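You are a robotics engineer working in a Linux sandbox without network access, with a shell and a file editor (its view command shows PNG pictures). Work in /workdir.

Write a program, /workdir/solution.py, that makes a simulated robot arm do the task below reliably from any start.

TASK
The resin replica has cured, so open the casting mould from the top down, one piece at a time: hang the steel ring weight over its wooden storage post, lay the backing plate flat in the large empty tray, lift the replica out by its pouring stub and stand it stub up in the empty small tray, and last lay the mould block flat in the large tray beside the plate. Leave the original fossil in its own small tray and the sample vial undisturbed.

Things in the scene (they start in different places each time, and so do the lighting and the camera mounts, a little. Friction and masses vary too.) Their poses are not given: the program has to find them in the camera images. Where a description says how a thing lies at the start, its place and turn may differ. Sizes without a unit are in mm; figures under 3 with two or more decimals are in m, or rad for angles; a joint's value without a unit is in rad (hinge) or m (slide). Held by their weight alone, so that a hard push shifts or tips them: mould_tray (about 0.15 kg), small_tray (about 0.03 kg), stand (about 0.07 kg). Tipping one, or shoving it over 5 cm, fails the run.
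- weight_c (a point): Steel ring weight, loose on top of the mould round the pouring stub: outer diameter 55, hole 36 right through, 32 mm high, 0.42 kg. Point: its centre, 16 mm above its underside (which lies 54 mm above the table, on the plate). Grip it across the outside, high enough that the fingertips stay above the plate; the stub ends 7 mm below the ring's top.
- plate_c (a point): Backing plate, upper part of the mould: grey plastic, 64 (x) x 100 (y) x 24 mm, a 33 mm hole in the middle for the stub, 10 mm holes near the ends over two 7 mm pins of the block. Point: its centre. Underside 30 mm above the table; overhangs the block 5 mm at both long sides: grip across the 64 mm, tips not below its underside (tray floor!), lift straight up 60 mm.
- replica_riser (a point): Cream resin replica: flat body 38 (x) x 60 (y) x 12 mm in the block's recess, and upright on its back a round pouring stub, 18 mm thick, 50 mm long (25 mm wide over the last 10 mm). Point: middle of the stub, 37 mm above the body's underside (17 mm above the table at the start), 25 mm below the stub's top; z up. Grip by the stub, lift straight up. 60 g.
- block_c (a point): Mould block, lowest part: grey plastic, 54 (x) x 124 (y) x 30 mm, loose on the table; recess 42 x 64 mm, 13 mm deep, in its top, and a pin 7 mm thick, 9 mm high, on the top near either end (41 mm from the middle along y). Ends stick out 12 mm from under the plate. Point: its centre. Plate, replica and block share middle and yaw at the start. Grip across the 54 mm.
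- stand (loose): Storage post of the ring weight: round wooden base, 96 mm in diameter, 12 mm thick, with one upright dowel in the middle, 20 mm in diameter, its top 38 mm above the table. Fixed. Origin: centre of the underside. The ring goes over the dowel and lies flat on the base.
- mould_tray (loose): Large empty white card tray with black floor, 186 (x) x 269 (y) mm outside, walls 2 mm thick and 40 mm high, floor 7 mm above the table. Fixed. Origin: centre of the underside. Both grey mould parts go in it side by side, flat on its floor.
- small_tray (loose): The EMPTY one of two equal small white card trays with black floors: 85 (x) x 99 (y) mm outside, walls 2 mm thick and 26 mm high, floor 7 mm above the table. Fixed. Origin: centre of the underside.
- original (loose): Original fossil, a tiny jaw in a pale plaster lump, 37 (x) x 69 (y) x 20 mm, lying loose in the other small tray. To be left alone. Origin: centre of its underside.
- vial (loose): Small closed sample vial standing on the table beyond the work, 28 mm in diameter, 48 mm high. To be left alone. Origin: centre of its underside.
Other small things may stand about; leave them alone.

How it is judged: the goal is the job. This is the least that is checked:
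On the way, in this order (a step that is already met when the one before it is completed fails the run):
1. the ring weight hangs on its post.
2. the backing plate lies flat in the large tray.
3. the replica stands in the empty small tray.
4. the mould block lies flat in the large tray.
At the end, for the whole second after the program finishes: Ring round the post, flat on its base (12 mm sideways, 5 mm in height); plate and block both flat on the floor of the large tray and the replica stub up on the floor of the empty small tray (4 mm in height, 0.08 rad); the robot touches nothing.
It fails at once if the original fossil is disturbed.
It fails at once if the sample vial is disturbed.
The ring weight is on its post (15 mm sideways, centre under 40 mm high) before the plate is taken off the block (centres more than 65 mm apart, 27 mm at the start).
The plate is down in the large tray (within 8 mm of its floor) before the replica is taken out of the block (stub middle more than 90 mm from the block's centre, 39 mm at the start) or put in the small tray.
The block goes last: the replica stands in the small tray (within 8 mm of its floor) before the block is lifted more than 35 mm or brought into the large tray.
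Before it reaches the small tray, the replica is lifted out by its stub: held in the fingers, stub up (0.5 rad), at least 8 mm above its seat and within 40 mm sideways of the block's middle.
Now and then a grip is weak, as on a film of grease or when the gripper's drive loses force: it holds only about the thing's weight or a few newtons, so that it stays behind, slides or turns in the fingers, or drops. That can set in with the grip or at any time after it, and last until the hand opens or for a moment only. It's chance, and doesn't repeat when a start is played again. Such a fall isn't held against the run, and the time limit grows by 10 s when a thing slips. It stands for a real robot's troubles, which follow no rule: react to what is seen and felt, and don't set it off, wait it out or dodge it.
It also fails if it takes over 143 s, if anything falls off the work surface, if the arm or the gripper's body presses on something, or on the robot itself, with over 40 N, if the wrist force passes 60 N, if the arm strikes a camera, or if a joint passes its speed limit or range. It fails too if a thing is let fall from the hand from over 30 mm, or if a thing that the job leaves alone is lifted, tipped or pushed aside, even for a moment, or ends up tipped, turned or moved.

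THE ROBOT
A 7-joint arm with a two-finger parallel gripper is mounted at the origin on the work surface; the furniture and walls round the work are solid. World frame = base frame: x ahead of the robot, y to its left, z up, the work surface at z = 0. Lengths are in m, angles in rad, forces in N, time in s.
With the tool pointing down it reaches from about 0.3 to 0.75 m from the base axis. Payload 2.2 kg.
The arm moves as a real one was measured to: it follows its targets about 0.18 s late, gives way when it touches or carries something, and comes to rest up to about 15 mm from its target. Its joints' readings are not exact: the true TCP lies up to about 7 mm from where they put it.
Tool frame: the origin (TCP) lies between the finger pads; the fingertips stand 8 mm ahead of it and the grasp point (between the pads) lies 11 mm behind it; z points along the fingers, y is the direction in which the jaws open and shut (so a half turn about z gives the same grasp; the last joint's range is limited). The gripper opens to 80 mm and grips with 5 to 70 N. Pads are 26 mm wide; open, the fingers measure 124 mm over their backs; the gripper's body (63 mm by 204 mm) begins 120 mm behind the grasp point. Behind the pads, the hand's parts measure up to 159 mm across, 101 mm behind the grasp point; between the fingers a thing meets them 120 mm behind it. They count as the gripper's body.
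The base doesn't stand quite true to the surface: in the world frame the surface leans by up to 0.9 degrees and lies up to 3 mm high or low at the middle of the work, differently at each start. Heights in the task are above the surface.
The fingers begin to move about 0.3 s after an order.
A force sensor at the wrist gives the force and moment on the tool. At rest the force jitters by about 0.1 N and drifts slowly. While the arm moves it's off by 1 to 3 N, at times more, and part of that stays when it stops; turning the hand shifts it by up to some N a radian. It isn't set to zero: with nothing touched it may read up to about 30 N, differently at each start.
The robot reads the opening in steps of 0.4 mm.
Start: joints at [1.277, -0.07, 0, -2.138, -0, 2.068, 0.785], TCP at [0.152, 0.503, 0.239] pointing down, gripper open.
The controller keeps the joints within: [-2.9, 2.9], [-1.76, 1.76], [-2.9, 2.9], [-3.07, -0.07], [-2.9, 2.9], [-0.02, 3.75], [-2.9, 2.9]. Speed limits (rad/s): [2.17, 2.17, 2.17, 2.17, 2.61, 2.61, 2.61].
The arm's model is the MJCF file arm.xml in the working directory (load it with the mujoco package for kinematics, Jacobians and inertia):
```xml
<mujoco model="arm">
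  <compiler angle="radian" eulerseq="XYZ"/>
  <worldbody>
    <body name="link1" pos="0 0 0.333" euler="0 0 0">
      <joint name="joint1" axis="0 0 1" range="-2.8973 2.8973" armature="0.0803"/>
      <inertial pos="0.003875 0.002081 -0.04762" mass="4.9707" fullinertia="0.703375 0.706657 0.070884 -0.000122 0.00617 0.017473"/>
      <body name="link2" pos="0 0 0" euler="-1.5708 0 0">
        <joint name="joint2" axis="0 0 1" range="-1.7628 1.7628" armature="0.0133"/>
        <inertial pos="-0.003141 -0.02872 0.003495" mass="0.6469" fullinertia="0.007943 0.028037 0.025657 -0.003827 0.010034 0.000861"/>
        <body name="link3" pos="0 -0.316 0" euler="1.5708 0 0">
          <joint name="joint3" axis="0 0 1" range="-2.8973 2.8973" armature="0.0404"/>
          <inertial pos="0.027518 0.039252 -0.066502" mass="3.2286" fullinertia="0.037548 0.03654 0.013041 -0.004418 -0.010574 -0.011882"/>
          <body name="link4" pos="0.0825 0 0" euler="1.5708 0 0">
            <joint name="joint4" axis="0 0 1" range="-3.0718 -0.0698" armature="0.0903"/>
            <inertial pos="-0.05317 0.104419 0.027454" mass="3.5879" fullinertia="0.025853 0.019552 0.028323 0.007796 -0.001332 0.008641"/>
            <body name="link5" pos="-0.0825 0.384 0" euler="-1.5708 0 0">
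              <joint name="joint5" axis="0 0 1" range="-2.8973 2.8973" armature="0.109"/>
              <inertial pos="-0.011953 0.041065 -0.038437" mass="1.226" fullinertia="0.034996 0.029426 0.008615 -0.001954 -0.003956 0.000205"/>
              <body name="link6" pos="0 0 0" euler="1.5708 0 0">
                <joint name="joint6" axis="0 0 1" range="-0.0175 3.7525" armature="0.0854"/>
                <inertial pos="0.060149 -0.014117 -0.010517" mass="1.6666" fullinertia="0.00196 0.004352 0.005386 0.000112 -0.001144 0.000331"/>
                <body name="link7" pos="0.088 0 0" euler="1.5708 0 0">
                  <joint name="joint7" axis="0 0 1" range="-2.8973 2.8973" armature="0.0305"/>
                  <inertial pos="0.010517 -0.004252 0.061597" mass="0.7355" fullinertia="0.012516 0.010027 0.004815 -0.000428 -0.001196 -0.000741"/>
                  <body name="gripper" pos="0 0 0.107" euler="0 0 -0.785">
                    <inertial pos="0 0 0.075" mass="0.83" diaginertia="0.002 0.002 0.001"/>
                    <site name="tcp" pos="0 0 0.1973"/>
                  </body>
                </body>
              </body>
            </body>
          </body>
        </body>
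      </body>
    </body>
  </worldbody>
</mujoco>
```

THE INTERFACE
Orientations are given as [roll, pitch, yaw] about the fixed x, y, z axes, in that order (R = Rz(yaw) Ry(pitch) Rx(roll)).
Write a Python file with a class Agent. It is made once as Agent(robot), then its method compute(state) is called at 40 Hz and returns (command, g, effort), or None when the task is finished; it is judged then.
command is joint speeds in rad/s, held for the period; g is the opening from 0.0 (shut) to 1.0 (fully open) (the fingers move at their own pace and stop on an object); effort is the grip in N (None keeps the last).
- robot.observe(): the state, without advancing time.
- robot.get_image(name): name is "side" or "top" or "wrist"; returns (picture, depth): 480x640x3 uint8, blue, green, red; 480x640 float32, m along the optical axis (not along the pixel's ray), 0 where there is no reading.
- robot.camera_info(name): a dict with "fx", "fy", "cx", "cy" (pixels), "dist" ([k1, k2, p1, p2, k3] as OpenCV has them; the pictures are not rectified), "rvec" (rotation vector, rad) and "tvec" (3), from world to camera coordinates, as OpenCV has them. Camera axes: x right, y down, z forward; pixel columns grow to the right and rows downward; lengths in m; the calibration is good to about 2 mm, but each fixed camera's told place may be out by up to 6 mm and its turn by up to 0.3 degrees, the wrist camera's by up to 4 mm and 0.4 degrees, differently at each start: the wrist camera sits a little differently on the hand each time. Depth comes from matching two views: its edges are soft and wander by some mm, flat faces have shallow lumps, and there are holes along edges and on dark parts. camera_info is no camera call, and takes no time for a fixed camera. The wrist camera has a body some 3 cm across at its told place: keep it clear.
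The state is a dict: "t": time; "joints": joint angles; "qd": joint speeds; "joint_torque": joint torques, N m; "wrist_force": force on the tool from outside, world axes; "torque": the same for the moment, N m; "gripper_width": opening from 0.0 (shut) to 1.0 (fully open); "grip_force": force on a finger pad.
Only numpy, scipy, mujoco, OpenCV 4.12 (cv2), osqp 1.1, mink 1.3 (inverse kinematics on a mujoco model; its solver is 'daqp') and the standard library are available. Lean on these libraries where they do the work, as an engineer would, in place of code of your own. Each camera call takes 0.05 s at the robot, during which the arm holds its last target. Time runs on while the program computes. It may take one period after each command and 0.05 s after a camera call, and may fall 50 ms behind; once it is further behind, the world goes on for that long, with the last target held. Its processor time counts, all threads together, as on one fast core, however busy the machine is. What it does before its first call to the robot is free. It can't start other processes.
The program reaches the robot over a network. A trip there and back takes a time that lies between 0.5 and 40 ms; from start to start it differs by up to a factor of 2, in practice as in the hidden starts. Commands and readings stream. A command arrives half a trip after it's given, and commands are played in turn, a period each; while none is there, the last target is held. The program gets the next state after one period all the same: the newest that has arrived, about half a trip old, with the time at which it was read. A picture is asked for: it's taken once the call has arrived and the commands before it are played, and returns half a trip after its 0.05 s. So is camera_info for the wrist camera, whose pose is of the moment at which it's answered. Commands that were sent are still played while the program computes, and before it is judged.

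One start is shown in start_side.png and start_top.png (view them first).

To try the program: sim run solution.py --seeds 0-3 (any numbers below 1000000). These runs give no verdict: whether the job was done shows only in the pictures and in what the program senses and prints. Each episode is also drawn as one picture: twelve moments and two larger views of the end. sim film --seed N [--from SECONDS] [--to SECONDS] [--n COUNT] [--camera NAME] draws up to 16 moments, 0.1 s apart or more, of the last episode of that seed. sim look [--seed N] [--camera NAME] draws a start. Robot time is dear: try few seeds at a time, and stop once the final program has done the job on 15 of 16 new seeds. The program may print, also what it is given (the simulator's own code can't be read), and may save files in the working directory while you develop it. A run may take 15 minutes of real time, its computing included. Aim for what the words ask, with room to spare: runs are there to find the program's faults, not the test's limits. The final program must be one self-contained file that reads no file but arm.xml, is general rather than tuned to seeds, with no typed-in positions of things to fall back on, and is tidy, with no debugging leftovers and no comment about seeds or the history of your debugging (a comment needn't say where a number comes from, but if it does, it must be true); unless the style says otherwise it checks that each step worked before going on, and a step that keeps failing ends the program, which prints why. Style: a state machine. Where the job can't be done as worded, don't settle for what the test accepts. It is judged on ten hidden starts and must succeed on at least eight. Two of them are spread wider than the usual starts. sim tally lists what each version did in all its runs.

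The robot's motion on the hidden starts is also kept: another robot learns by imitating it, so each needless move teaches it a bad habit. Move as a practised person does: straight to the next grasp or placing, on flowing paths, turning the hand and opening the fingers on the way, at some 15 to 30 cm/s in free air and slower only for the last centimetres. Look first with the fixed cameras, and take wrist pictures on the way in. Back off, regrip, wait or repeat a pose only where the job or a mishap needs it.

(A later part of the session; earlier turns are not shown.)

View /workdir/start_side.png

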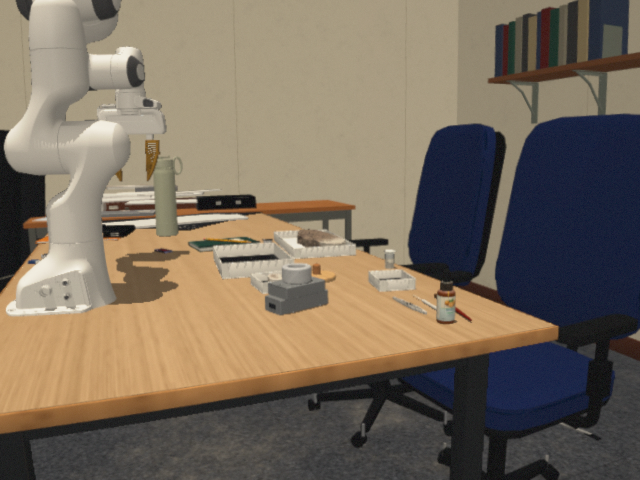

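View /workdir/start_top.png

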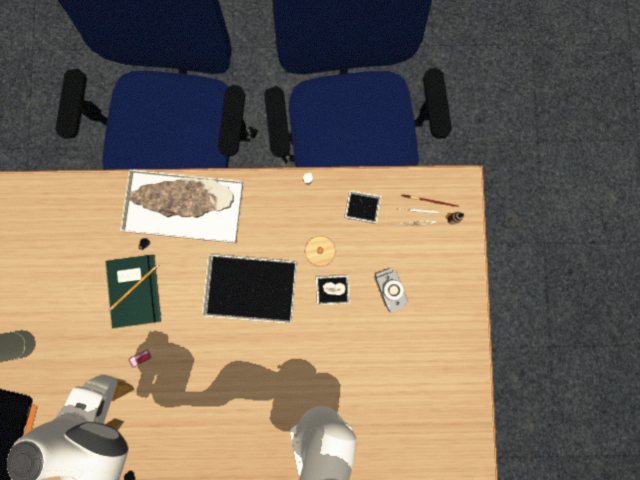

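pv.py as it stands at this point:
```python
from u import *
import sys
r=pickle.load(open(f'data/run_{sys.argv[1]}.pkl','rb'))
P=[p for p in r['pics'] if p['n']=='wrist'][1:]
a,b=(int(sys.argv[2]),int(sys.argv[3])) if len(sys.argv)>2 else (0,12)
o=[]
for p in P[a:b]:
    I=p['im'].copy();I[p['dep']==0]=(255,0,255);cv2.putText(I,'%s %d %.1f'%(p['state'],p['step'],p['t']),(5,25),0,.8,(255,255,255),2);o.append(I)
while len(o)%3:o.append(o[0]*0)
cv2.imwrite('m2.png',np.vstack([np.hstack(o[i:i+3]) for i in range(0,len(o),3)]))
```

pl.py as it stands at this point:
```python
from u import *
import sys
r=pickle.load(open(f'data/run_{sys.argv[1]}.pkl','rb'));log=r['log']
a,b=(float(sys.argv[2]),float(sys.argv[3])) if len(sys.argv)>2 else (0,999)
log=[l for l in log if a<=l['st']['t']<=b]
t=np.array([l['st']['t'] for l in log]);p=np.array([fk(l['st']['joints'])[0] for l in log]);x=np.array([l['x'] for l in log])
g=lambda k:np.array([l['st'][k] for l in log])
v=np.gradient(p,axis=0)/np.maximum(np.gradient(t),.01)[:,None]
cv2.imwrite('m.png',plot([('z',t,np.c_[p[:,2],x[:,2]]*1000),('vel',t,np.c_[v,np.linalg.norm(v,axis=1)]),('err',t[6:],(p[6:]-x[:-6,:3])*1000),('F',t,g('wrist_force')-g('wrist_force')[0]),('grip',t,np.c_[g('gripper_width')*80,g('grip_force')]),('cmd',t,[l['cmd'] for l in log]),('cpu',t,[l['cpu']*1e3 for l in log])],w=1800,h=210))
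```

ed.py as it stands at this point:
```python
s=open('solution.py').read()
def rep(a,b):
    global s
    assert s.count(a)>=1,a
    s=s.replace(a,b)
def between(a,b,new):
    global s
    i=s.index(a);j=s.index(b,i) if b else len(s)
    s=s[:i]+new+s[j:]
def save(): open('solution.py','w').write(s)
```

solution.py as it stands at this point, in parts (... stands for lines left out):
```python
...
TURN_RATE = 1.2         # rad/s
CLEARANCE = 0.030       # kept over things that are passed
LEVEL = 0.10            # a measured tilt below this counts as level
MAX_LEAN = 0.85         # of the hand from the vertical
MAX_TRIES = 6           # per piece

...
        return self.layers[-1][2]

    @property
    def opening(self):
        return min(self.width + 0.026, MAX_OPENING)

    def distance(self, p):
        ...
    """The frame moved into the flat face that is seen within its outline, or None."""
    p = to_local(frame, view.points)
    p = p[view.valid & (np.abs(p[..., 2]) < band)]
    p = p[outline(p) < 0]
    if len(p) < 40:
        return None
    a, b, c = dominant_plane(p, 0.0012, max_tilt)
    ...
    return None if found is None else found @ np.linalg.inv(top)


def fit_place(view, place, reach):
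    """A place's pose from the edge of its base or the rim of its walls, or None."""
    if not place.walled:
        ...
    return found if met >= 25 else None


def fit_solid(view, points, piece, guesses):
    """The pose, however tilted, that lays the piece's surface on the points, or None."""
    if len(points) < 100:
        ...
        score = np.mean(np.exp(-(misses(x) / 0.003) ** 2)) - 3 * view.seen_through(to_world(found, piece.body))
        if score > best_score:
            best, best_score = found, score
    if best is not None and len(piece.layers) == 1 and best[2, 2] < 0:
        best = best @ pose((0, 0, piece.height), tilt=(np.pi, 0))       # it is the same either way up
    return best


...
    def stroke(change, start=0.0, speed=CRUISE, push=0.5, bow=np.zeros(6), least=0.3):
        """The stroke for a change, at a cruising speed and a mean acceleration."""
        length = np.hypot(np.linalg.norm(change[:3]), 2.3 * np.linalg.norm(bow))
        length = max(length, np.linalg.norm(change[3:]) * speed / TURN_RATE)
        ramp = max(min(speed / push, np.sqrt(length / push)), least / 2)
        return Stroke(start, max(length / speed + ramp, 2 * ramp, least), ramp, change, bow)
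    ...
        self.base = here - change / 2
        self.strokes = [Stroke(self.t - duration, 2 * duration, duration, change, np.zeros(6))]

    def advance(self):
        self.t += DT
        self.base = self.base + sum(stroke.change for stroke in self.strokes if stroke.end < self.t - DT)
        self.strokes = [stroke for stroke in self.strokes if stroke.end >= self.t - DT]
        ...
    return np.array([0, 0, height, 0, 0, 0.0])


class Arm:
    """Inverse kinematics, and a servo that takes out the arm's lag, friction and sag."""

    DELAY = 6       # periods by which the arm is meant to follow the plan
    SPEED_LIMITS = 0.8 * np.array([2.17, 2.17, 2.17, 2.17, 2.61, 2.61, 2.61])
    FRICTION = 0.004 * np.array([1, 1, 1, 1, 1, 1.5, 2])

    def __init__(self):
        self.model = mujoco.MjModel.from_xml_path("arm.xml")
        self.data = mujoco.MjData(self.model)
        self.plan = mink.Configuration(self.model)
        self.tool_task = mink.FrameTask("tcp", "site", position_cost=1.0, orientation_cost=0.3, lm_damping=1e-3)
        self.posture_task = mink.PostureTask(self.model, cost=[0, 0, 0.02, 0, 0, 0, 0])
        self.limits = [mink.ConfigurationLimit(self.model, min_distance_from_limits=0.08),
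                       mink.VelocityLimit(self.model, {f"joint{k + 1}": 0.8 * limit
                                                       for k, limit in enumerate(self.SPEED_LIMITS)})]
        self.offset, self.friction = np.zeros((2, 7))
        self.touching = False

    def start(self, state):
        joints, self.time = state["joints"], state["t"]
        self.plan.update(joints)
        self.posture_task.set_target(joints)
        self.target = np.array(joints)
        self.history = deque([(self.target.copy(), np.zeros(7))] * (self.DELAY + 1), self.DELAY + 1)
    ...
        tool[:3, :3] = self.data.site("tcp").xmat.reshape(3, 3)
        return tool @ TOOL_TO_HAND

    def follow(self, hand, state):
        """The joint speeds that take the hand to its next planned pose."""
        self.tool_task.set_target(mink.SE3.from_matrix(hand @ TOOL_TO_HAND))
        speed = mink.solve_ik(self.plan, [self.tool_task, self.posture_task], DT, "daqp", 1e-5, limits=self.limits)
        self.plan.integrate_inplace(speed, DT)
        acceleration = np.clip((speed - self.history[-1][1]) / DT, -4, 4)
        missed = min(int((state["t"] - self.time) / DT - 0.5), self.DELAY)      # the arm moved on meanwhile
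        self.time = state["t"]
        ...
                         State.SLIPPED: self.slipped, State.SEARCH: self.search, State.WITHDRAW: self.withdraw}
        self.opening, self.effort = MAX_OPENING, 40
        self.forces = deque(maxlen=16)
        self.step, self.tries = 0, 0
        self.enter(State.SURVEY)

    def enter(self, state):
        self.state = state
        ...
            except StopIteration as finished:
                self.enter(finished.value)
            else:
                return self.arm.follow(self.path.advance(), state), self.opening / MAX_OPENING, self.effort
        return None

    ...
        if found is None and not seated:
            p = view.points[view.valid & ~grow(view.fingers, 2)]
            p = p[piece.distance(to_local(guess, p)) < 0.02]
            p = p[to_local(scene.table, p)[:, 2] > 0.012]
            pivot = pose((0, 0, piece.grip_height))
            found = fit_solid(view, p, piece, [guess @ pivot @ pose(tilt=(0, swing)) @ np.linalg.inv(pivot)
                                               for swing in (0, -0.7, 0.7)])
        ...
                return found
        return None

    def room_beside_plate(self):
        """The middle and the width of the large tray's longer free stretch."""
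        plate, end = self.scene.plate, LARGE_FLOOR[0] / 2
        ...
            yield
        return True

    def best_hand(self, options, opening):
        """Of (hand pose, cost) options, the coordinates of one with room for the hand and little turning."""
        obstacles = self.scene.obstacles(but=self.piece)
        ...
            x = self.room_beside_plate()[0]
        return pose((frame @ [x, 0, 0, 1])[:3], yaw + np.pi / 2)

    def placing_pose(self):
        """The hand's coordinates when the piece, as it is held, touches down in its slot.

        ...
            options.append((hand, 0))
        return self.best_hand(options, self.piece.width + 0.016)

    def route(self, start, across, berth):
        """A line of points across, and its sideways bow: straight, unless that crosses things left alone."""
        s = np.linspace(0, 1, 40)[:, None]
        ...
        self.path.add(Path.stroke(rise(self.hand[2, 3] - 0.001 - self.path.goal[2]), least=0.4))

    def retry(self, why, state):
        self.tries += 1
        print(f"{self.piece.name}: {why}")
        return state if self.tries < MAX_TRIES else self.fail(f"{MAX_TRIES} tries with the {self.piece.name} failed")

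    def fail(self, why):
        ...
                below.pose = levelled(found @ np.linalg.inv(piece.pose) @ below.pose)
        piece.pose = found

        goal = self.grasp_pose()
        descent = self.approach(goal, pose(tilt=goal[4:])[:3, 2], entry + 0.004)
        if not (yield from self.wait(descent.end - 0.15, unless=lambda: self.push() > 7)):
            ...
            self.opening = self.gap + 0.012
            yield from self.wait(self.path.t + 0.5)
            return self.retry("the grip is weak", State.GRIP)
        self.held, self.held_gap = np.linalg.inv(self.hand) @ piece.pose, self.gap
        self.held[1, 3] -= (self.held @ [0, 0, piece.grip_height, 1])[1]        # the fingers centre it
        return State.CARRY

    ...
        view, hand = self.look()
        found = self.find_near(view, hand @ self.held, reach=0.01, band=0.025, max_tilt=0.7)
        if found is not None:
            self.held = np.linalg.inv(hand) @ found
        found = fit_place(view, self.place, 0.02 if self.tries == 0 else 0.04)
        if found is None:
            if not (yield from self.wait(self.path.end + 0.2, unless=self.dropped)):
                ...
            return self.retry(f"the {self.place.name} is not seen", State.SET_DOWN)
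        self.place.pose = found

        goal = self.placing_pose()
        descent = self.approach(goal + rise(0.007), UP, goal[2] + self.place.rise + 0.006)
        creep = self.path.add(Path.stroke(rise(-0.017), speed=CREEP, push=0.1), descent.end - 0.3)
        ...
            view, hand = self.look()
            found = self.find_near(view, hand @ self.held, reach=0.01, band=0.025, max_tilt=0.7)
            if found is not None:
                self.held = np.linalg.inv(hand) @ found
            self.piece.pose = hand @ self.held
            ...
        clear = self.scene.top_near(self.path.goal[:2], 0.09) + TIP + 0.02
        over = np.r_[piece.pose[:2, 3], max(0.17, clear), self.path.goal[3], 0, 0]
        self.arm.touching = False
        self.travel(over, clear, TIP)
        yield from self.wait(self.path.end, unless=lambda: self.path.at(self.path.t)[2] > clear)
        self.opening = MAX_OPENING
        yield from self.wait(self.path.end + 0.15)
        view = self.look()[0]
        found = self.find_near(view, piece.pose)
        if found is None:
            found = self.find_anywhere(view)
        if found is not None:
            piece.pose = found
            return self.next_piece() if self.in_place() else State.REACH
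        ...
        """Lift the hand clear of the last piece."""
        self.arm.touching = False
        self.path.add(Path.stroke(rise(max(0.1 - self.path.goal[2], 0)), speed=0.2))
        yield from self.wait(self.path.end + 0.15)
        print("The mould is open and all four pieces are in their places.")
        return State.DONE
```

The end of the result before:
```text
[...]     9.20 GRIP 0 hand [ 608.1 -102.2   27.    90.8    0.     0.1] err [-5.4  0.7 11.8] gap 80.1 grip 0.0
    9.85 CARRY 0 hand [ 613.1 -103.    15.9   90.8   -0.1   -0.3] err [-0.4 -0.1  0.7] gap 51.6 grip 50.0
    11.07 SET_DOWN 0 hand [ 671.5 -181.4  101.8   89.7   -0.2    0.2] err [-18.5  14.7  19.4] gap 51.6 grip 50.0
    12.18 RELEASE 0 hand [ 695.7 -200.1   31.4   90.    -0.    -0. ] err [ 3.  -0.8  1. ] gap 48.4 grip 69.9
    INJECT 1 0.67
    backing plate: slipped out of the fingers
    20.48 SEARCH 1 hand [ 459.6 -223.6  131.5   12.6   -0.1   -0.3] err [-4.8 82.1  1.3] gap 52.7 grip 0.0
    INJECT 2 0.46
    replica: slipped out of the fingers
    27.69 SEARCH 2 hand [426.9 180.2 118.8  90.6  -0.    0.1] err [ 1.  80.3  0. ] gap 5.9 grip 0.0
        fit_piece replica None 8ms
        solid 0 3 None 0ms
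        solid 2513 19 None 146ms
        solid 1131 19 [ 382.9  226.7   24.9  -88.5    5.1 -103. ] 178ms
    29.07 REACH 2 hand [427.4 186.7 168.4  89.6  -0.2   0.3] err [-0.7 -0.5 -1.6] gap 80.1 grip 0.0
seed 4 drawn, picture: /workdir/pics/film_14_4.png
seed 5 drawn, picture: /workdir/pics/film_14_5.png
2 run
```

```bash
cd /workdir; sim film --seed 5 --from 28.6 --to 31.6 --n 12 --camera side;sim film --seed 5 --from 28.6 --to 31.6 --n 12 --camera wrist; python pv.py 48d125 1 7; python pl.py 48d125 7 55; ls pics
```

View /workdir/pics/film_14_5.png

View /workdir/m2.png

View /workdir/m.png

```text
picture: /workdir/pics/part_1_5.png
picture: /workdir/pics/part_2_5.png
film_10_1.png
film_10_2.png
film_12_2.png
film_12_3.png
film_14_4.png
film_14_5.png
film_8_1.png
film_8_2.png
look_1.png
look_2.png
look_3.png
look_4.png
look_5.png
look_6.png
look_7.png
part_0_2.png
part_1_5.png
part_2_5.png
```

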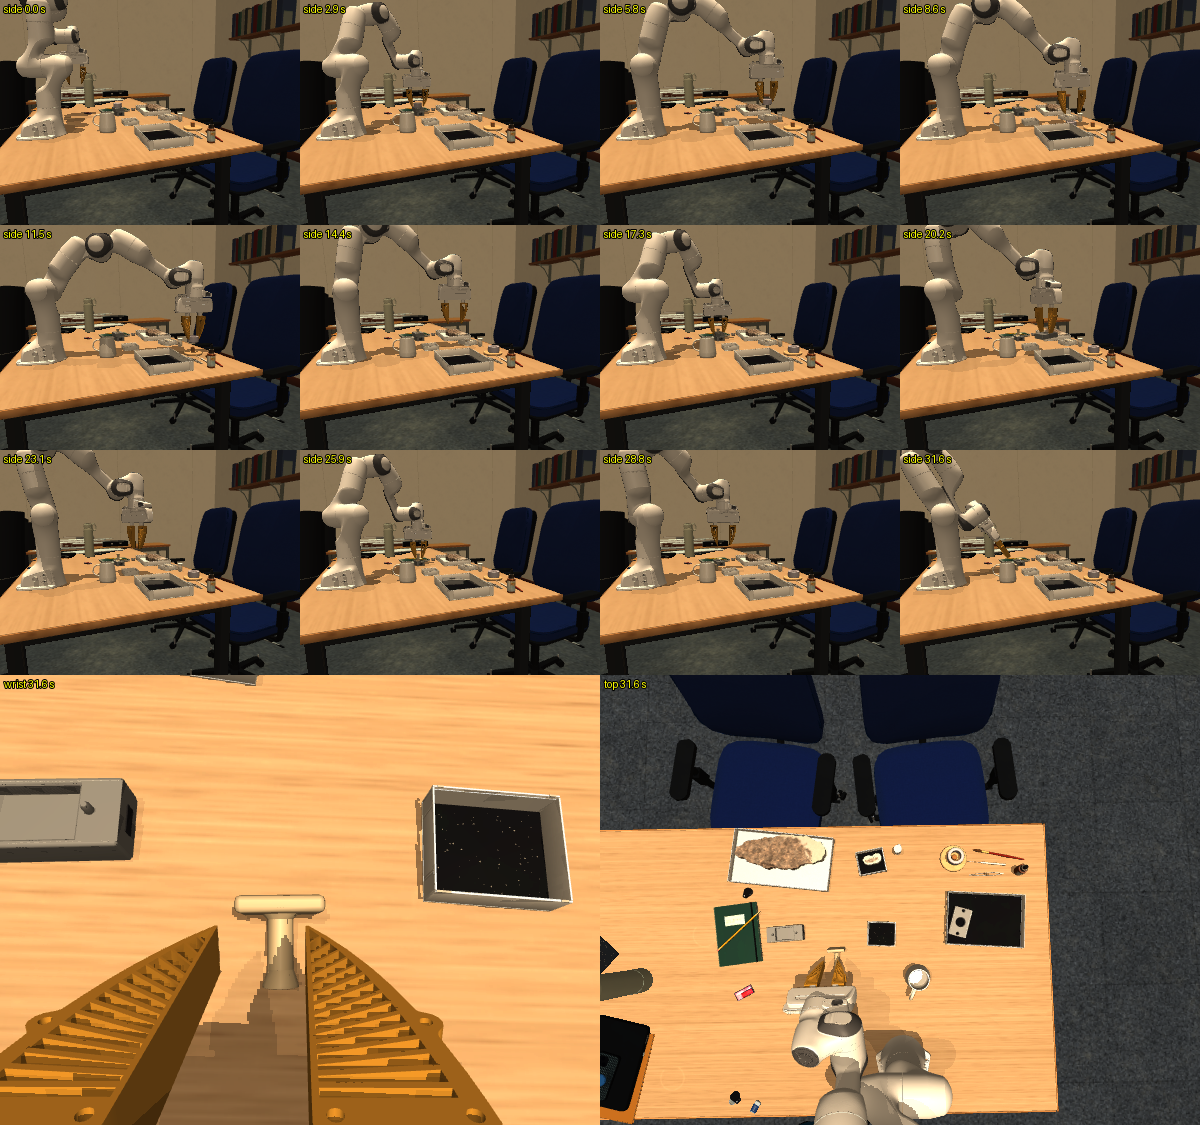

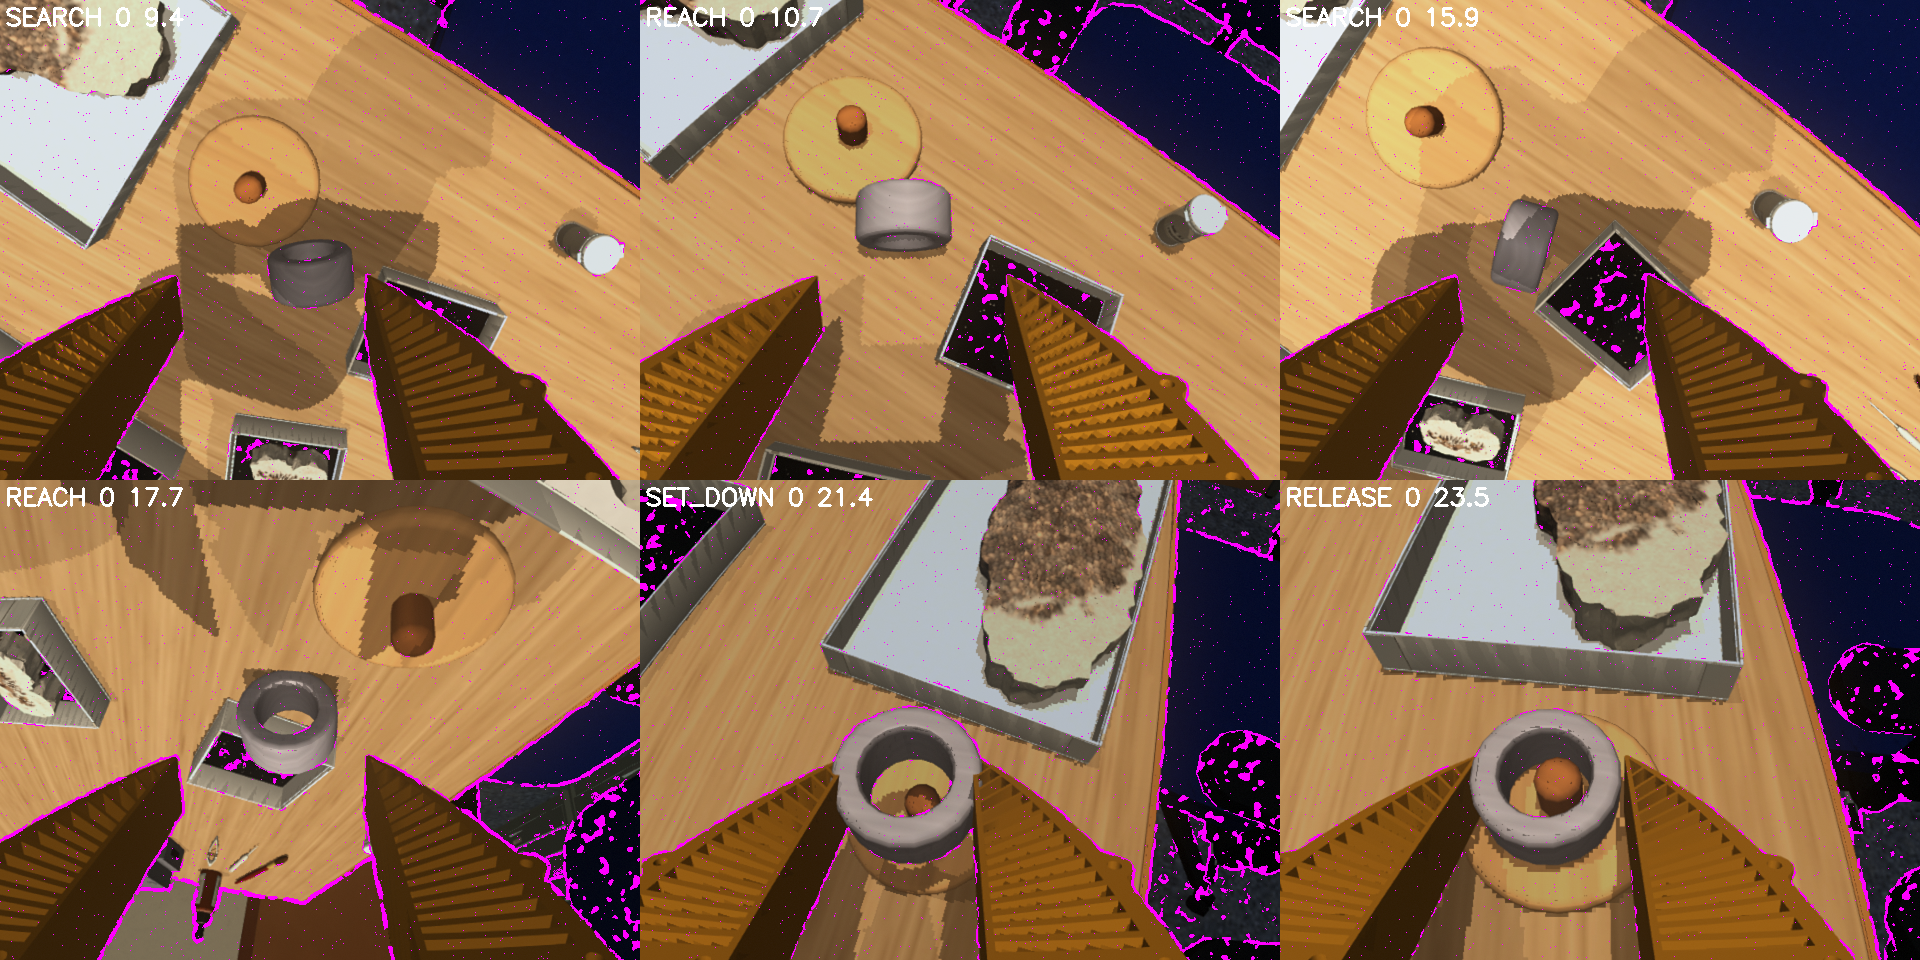

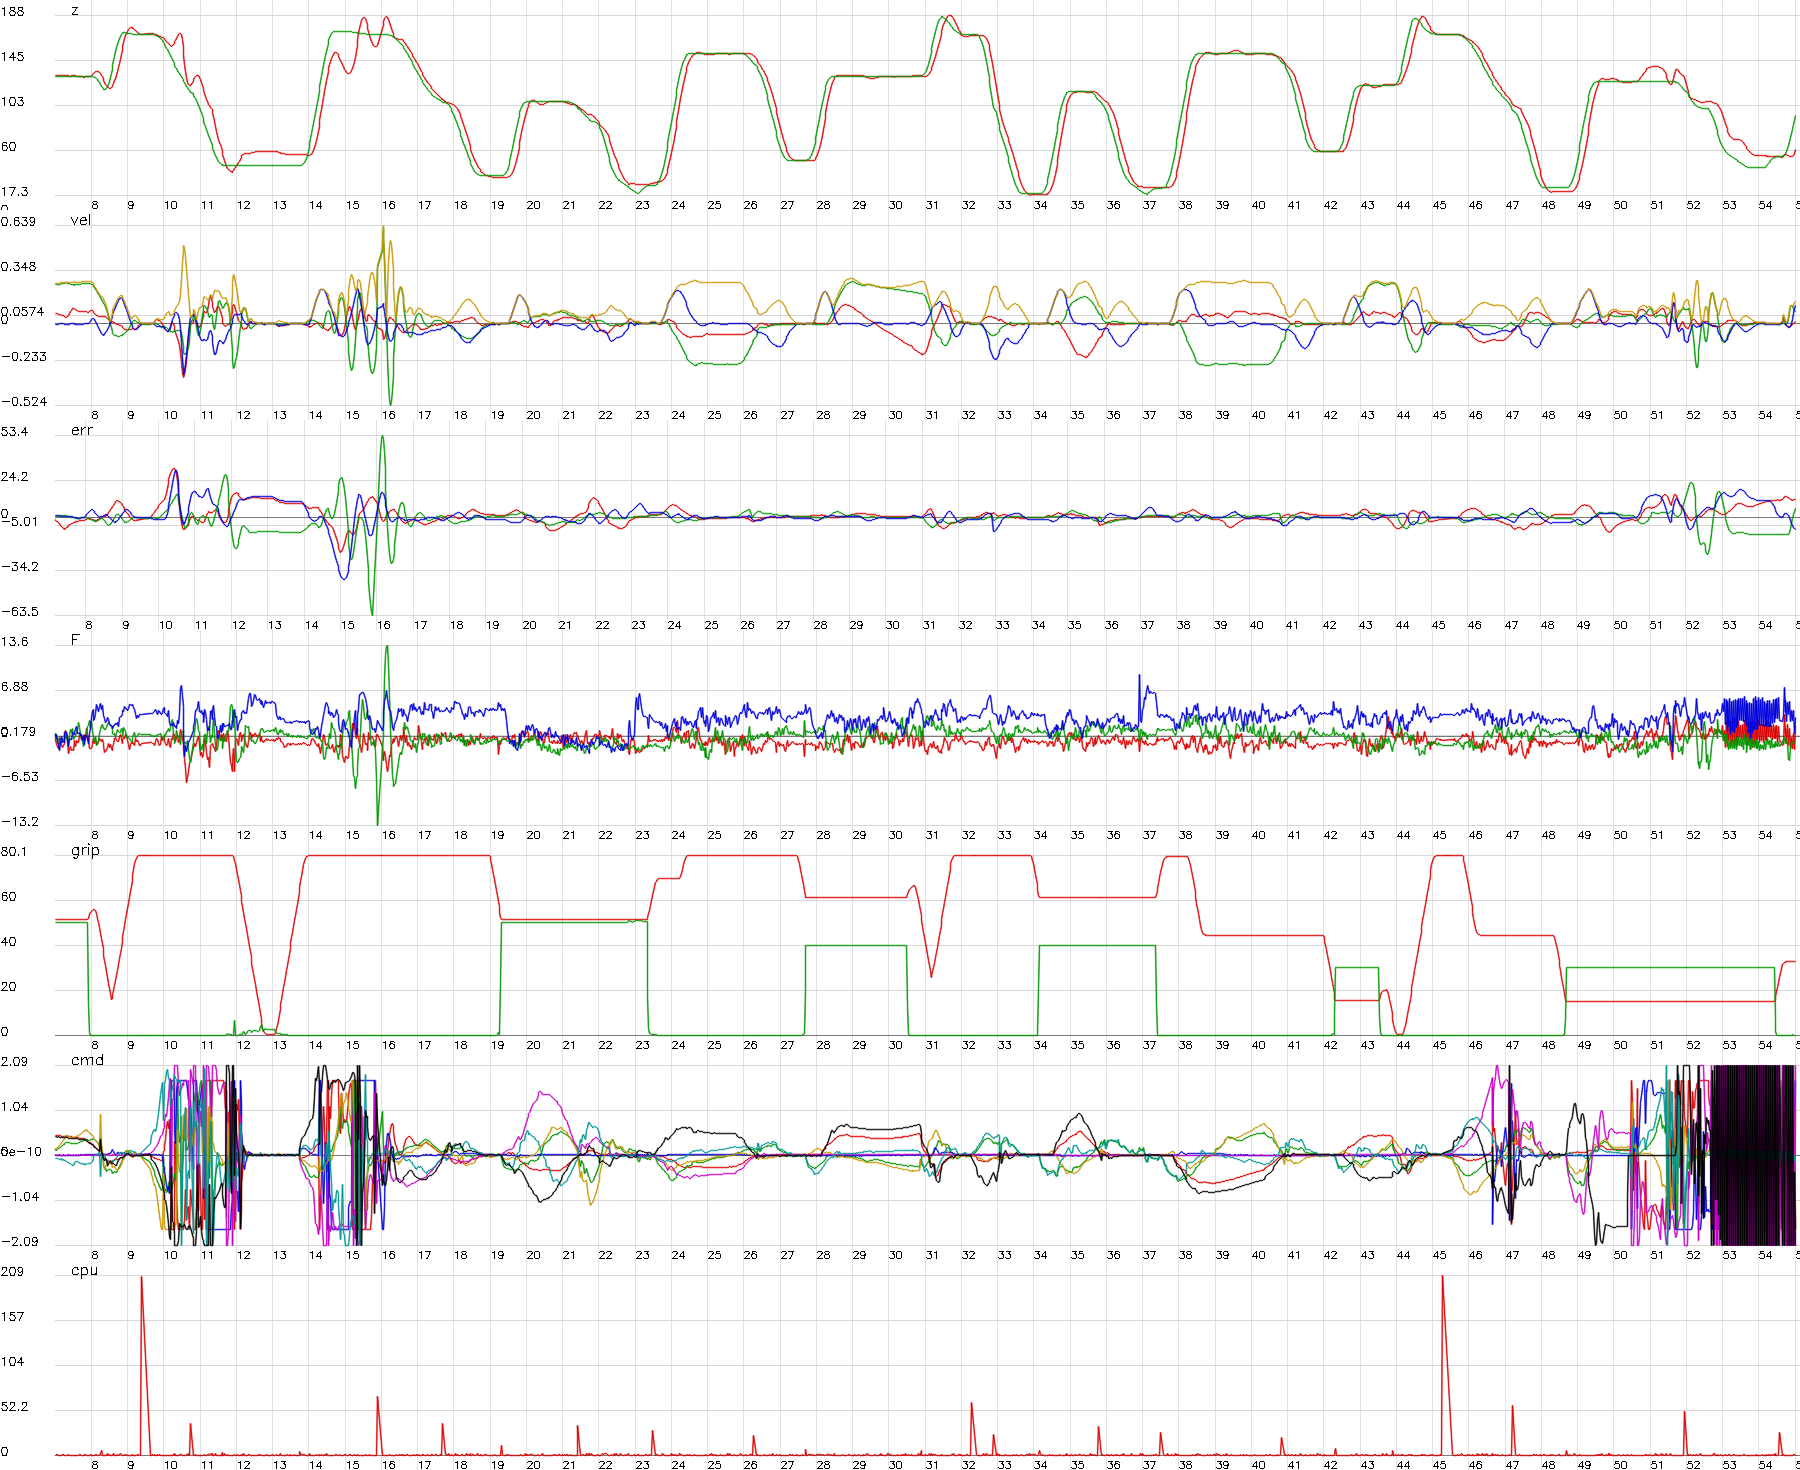

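```bash
cd /workdir; python - <<'E'
from ed import *
rep("MAX_LEAN = 0.85 ","MAX_LEAN = 1.0  ")
between("class Arm:","    def start(self, state)",'''class Arm:
    """Inverse kinematics, and a servo that takes out the arm's lag, friction and sag."""

    DELAY = 6       # periods by which the arm is meant to follow the plan
    SPEED_LIMITS = 0.75 * np.array([2.17, 2.17, 2.17, 2.17, 2.61, 2.61, 2.61])
    FRICTION = 0.004 * np.array([1, 1, 1, 1, 1, 1.5, 2])
    EASY_RANGE = np.array([(-2.7, 2.7), (-1.5, 1.5), (-2.0, 2.0), (-2.9, -0.75), (-2.5, 2.5), (0.5, 3.55), (-2.7, 2.7)])

    def __init__(self):
        self.model = mujoco.MjModel.from_xml_path("arm.xml")
        self.data = mujoco.MjData(self.model)
        self.plan, self.trial = mink.Configuration(self.model), mink.Configuration(self.model)
        self.tool_task = mink.FrameTask("tcp", "site", position_cost=1.0, orientation_cost=0.3, lm_damping=1.0)
        self.elbow_task = mink.PostureTask(self.model, cost=[0, 0, 0.03, 0, 0, 0, 0], gain=0.02)
        self.tasks = [self.tool_task, self.elbow_task, mink.DampingTask(self.model, cost=0.015)]
        self.limits = [mink.ConfigurationLimit(self.model, min_distance_from_limits=0.08)]
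        self.offset, self.friction = np.zeros((2, 7))
        self.pace = 1.0             # share of the plan's speed that the joints can keep up with
        self.touching = False       # the servo does not wind up against something touched

''')
rep("self.posture_task.set_target","self.elbow_task.set_target")
between("    def follow(self","        acceleration =",'''    def solve(self, configuration, hand):
        self.tool_task.set_target(mink.SE3.from_matrix(hand @ TOOL_TO_HAND))
        return mink.solve_ik(configuration, self.tasks, DT, "daqp", limits=self.limits)

    def strain(self, start, goal):
        """Rehearse a move between hand coordinates: the cost of its joint travel and of all it comes too near."""
        self.trial.update(self.plan.q)
        waypoints = [*np.linspace(start, goal + rise(0.07), 24), *np.linspace(goal + rise(0.07), goal, 5), goal]
        travel, excess = np.zeros(7), 0.0
        for x in waypoints:
            speed = self.solve(self.trial, pose(x[:3], x[3], x[4:]))
            self.trial.integrate_inplace(speed, DT)
            travel += np.abs(speed) * DT
            q, data = self.trial.q, self.trial.data
            wrist = min(np.hypot(*data.body(name).xpos[:2]) for name in ("link6", "link7", "gripper"))
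            excess += max(0, *(self.EASY_RANGE[:, 0] - q), *(q - self.EASY_RANGE[:, 1]), 5 * (0.24 - wrist))
        miss = np.linalg.norm(self.trial.data.site("tcp").xpos - goal[:3])
        return 0.2 * travel.sum() + 20 * excess + 1000 * max(0, miss - 0.001)

    def follow(self, hand, state):
        """The joint speeds that take the hand to its next planned pose."""
        speed = self.solve(self.plan, hand)
        load = np.max(np.abs(speed) / self.SPEED_LIMITS)
        speed /= max(1, load)
        self.pace = np.clip(self.pace * (1 + 0.2 * (0.75 - load)), 0.2, 1)
        self.plan.integrate_inplace(speed, DT)
''')
rep("    def advance(self):\n        self.t += DT","    def advance(self, step):\n        self.t += step")
rep("return self.arm.follow(self.path.advance(), state), self.opening / MAX_OPENING, self.effort",
"command = self.arm.follow(self.path.advance(self.arm.pace * DT), state)\n                return command, self.opening / MAX_OPENING, self.effort")
rep("np.linalg.norm(change[3:]) * speed / TURN_RATE","np.linalg.norm(change[3:] * [1, 2, 2]) * speed / TURN_RATE")
between("    def best_hand(","    def slot(",'''    def best_hand(self, options, opening, adjusting):
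        """Of (hand pose, cost) options, the coordinates of one with room for the hand and little turning.

        When adjusting a move that is nearly done, the hand keeps close to the way it is turned.
        """
        start = self.path.goal
        obstacles = self.scene.obstacles(but=self.piece)
        obstacles = obstacles[np.linalg.norm(obstacles[:, :2] - options[0][0][:2, 3], axis=1) < 0.35]
        tips = np.array([(x, y, -TIP) for x in (-PAD, PAD) for y in (-opening / 2, opening / 2)])
        ranked = []
        for hand, cost in options:
            x = coordinates(hand)
            neutral = np.arctan2(x[1], x[0]) + 0.785        # the yaw at which the last joint is at zero
            middle = start[3] if adjusting else neutral
            x[3] = middle + (x[3] - middle + np.pi) % (2 * np.pi) - np.pi
            turn = np.linalg.norm(x[3:] - start[3:])
            cost += 100 * max(0, turn - 0.1) if adjusting else 0.5 * turn + 100 * (abs(x[3] - neutral) > 2.55)
            cost += 1000 * max(0, 0.002 - to_local(self.scene.table, to_world(hand, tips))[:, 2].min())
            ranked.append((cost, x, hand))
        best, best_cost = None, np.inf
        for cost, x, hand in sorted(ranked, key=lambda option: option[0]):
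            if cost >= best_cost:
                break
            p = to_local(hand, obstacles)
            a, b, c = p.T
            fingers = ((np.abs(a) < PAD + 0.004) & (c > -TIP - 0.002)
                       & (np.abs(np.abs(b) - (opening + FINGER) / 2) < FINGER / 2 + 0.003))
            body = (np.abs(a) < np.where(c > 0.19, 0.075, 0.042)) & (np.abs(b) < 0.112) & (c > 0.10)
            camera = np.linalg.norm(p - self.mount[:3, 3], axis=1) < 0.05
            cost += np.sqrt(np.sum(fingers)) + 30 * np.any(body | camera) + 30 * ((hand @ self.mount)[2, 3] < 0.06)
            if cost < best_cost and lean(hand) > LEVEL and not adjusting:
                cost += self.arm.strain(start, x)
            if cost < best_cost:
                best, best_cost = x, cost
        return best

    def grasp_pose(self, adjusting=False):
        """Square on to the piece if there is room; else turned, shallower or, if it lies tilted, slanting."""
        piece = self.piece
        grasp = levelled(piece.pose @ pose((0, 0, piece.grip_height)))
        turns, slants = np.array([0, np.pi]), [0]
        if lean(grasp) > 0.3:
            slants = np.arange(-15, 16) * 0.2
            if piece.round_grip:        # close the fingers on the level
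                grasp = grasp @ pose(yaw=np.arctan2(grasp[2, 1], grasp[2, 0]))
        elif piece.round_grip and self.tries:
            turns = np.arange(12) * np.pi / 6
        options = []
        for turn, slant in product(turns, slants):
            hand = grasp @ pose(yaw=turn) @ pose(tilt=(0, slant))
            to_right = min(abs(slant), np.pi - abs(slant)) if piece.reversible else abs(slant)
            if lean(hand) < max(MAX_LEAN, 0 if slant else np.inf):
                cost = 3 * to_right ** 2 + 3 * lean(hand) ** 2 + 30 * max(0, to_right - MAX_LEAN - 0.3)
                options += [(hand @ pose((0, 0, back)), cost + 200 * back) for back in (0, 0.005, 0.01)]
        return self.best_hand(options, piece.opening, adjusting)

''')
between("    def placing_pose(","    def route(",'''    def placing_pose(self, adjusting=False):
        """The hand's coordinates when the piece, as it is held, touches down in its slot.

        A slight tilt in the fingers is ignored, and a great one made up for as far as the hand can lean:
        the piece then touches with an edge and sinks flat when let go.
        """
        slot, options = self.slot(), []
        tilt = lean(self.held)
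        leans = [0] if tilt < LEVEL else min(tilt, MAX_LEAN) * np.array([1, 0.85, 0.7])
        count = 24 if self.piece is self.scene.ring else 4 if self.piece.round_grip and tilt > 0.3 else 2
        for turn, hand_lean in product(np.arange(count) * 2 * np.pi / count, leans):
            x = coordinates(slot @ pose(yaw=turn) @ np.linalg.inv(self.held))
            hand = pose(yaw=x[3], tilt=x[4:] * hand_lean / max(tilt, LEVEL))
            hand[:3, 3] = slot[:3, 3] - (hand @ self.held)[:3, 3]
            hand[2, 3] -= self.gap_under(hand @ self.held)
            options.append((hand, 10 * (tilt - hand_lean) + 2 * (count == 4) * abs(np.sin(turn))))
        return self.best_hand(options, self.piece.width + 0.016, adjusting)

''')
rep("        goal = self.grasp_pose()","        goal = self.grasp_pose(adjusting=True)")
rep("        goal = self.placing_pose()","        goal = self.placing_pose(adjusting=True)")
rep("""    @property
    def opening(self):""","""    @property
    def reversible(self):
        return len(self.layers) == 1

    def turned_over(self, frame):
        return frame @ pose((0, 0, self.height), tilt=(np.pi, 0))

    @property
    def opening(self):""")
rep("""    if best is not None and len(piece.layers) == 1 and best[2, 2] < 0:
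        best = best @ pose((0, 0, piece.height), tilt=(np.pi, 0))       # it is the same either way up
    return best""","""    return piece.turned_over(best) if best is not None and piece.reversible and best[2, 2] < 0 else best""")
rep("""        self.held[1, 3] -=""","""        if piece.reversible and self.held[2, 2] < 0:
            self.held = piece.turned_over(self.held)
        self.held[1, 3] -=""")
# places may have been knocked
between("def fit_place(","def fit_solid(",'''def fit_place(view, place, knocked):
    """A place's pose from the edge of its base or the rim of its walls, or None."""
    reach = 0.045 if knocked else 0.02
    if not place.walled:
        return fit_face(view, place.floor, place.pose, reach, max_tilt=0.06)
    frame = settle_on_face(view, place.floor, place.pose, 0.014, 0.06)
    if frame is None:
        return None
    p = to_local(frame, view.points)
    rim = p[view.valid & (p[..., 2] > place.rise - 0.007) & (p[..., 2] < place.rise + 0.003)]
    rim = thin(rim[np.abs(place.floor(rim)) < reach + 0.01], 200)
    best, most = None, 25
    for turn in (0, np.pi / 2, 0.3, -0.3, 0.6, -0.6)[:6 if knocked else 2]:     # the sides may have been mixed up
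        shift, met = align(to_local(pose(yaw=turn), rim)[:, :2], lambda q: place.floor(q) - 0.001, reach)
        if met > most:
            best, most = frame @ pose(yaw=turn) @ shift, 1.25 * met
    return best


''')
rep("fit_place(view, self.place, 0.02 if self.tries == 0 else 0.04)","fit_place(view, self.place, self.troubled)")
rep("        self.tries += 1\n","        self.tries += 1\n        self.troubled = True\n")
rep("        self.step, self.tries = 0, 0\n","        self.step, self.tries = 0, 0\n        self.troubled = False       # after a mishap, loose things may have been knocked\n")
rep("""    p = p[outline(p) < 0]
    if len(p) < 40:""","""    inside = outline(p)
    p = p[inside < (0 if np.sum(inside < 0) > 100 else 0.025)]
    if len(p) < 40:""")
rep("""            p = p[to_local(scene.table, p)[:, 2] > 0.012]
""","""            p = p[to_local(scene.table, p)[:, 2] > 0.005]
            p = p[cKDTree(scene.obstacles(but=piece)).query(p, distance_upper_bound=0.005)[0] > 0.005]
""")
rep("""            self.held = np.linalg.inv(hand) @ found
""","""            self.hold(hand, found)
""")
rep("""                self.held = np.linalg.inv(hand) @ found
""","""                self.hold(hand, found)
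""") if "                self.held = np.linalg.inv(hand) @ found" in s else None
between("        self.held, self.held_gap =","        self.held[1, 3] -=","        self.hold(self.hand, piece.pose)\n        self.held_gap = self.gap\n")
rep("    def room_beside_plate(self):",'''    def hold(self, hand, frame):
        """Note how the piece sits in the hand."""
        self.held = np.linalg.inv(hand) @ frame
        if self.piece.reversible and self.held[2, 2] < 0:
            self.held = self.piece.turned_over(self.held)

    def room_beside_plate(self):''')
rep("""        found = self.find_near(view, piece.pose)
        if found is None:
            found = self.find_anywhere(view)
""","""        for place in self.scene.places:
            if place.floor(to_local(place.pose, over[:3])) < 0.05:
                found = fit_place(view, place, True)
                place.pose = place.pose if found is None else found
        found = self.find_near(view, piece.pose)
        if found is None:
            found = self.find_anywhere(view)
""")
rep("""        self.travel(over, clear, TIP)
""","""        self.travel(over, clear, TIP)
""")
rep("yield from self.wait(self.path.end + 0.15)\n        view","yield from self.wait(self.path.end + 0.2)\n        view")
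save()
E
grep -n "self.hold(\|self.held =" solution.py
cat > off.py <<'E'
"""offline: plan pick+place of tumbled pieces, run IK along the path with a perfect arm"""
import solution as S,pickle,time,numpy as np,sys
from solution import pose
np.set_printoptions(precision=2,suppress=True,linewidth=200)
rng=np.random.default_rng(int(sys.argv[1]))
for it in range(24):
    d=pickle.load(open(f'data/cap_{it%6+1}.pkl','rb'));im,dep,c=d['top']
    a=S.Agent(None);a.sensed=dict(d['st']);a.arm.start(a.sensed);a.path=S.Path(S.coordinates(a.hand))
    a.mount=np.linalg.inv(a.hand)@S.camera_pose(d['wrist'][2])
    a.scene=sc=S.Scene(S.View(S.Lens(c,1),S.camera_pose(c),im,dep));a.step=(0,2)[it//6%2];a.tries=1
    for k in range(a.step): sc.pieces[k].pose=(sc.post.pose,sc.large_tray.pose)[k].copy()
    while 1:
        u=rng.uniform();xy=u*a.place.pose[:2,3]+(1-u)*sc.block.pose[:2,3]+rng.normal(0,.03,2)
        if np.linalg.norm(sc.obstacles(a.piece)[:,:2]-xy,axis=1).min()>.045:break
    P=pose((*xy,0),rng.uniform(0,6.28))@pose(tilt=(1.57 if a.step==0 else 1.78,0))@pose((0,0,-.02));P[2,3]-=S.to_local(sc.table,S.to_world(P,a.piece.body))[:,2].min();a.piece.pose=P
    def run():
        L=[]
        while a.path.t<a.path.end:
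            h=a.path.advance(a.arm.pace*S.DT);a.sensed.update(joints=a.arm.plan.q.copy(),t=a.sensed['t']+S.DT);a.arm.follow(h,a.sensed);D=a.arm.plan.data
            L.append([np.linalg.norm(D.site_xpos[0]-h[:3,3])*1e3,np.max(abs(a.arm.history[-1][1])),-a.arm.pace,-min(np.hypot(*D.body(n).xpos[:2]) for n in('link6','link7','gripper')),-a.arm.plan.q[3],a.arm.plan.q[3],a.arm.plan.q[5],abs(a.arm.plan.q[6]),abs(a.arm.plan.q[2])])
        return np.max(L,0)
    a.travel(np.r_[xy,.17,0.3,0,0],.17,.008);run()
    t=time.process_time();g=a.grasp_pose();t1=time.process_time()-t
    a.travel(g+S.rise(.07),.1,.008);a.approach(g,S.UP,g[2]+.03);r1=run()
    H=pose(g[:3],g[3],g[4:]);a.hold(H,P);t=time.process_time();p=a.placing_pose();t2=time.process_time()-t
    a.travel(p+S.rise(.07),.1,.03);a.approach(p,S.UP,p[2]+.03);r2=run();H2=pose(p[:3],p[3],p[4:])
    print(a.step,'r %.2f'%np.hypot(*xy),'lean %2.0f %2.0f resid %2.0f'%tuple(np.degrees([S.lean(H),S.lean(H2),S.lean(H2@a.held)])),'cpu %.2f %.2f'%(t1,t2),np.maximum(r1,r2))
E
OMP_NUM_THREADS=1 python off.py 0
```

```text
1032:            self.held = np.linalg.inv(hand) @ found
1056:                self.held = np.linalg.inv(hand) @ found
Traceback (most recent call last):
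  File "<stdin>", line 185, in <module>
  File "/workdir/ed.py", line 4, in rep
    assert s.count(a)>=1,a
           ^^^^^^^^^^^^^
AssertionError:                 self.held = np.linalg.inv(hand) @ found

Traceback (most recent call last):
  File "/workdir/off.py", line 22, in <module>
    a.travel(np.r_[xy,.17,0.3,0,0],.17,.008);run()
                                             ~~~^^
  File "/workdir/off.py", line 19, in run
    h=a.path.advance(a.arm.pace*S.DT);a.sensed.update(joints=a.arm.plan.q.copy(),t=a.sensed['t']+S.DT);a.arm.follow(h,a.sensed);D=a.arm.plan.data
                     ^^^^^^^^^^
AttributeError: 'Arm' object has no attribute 'pace'
```

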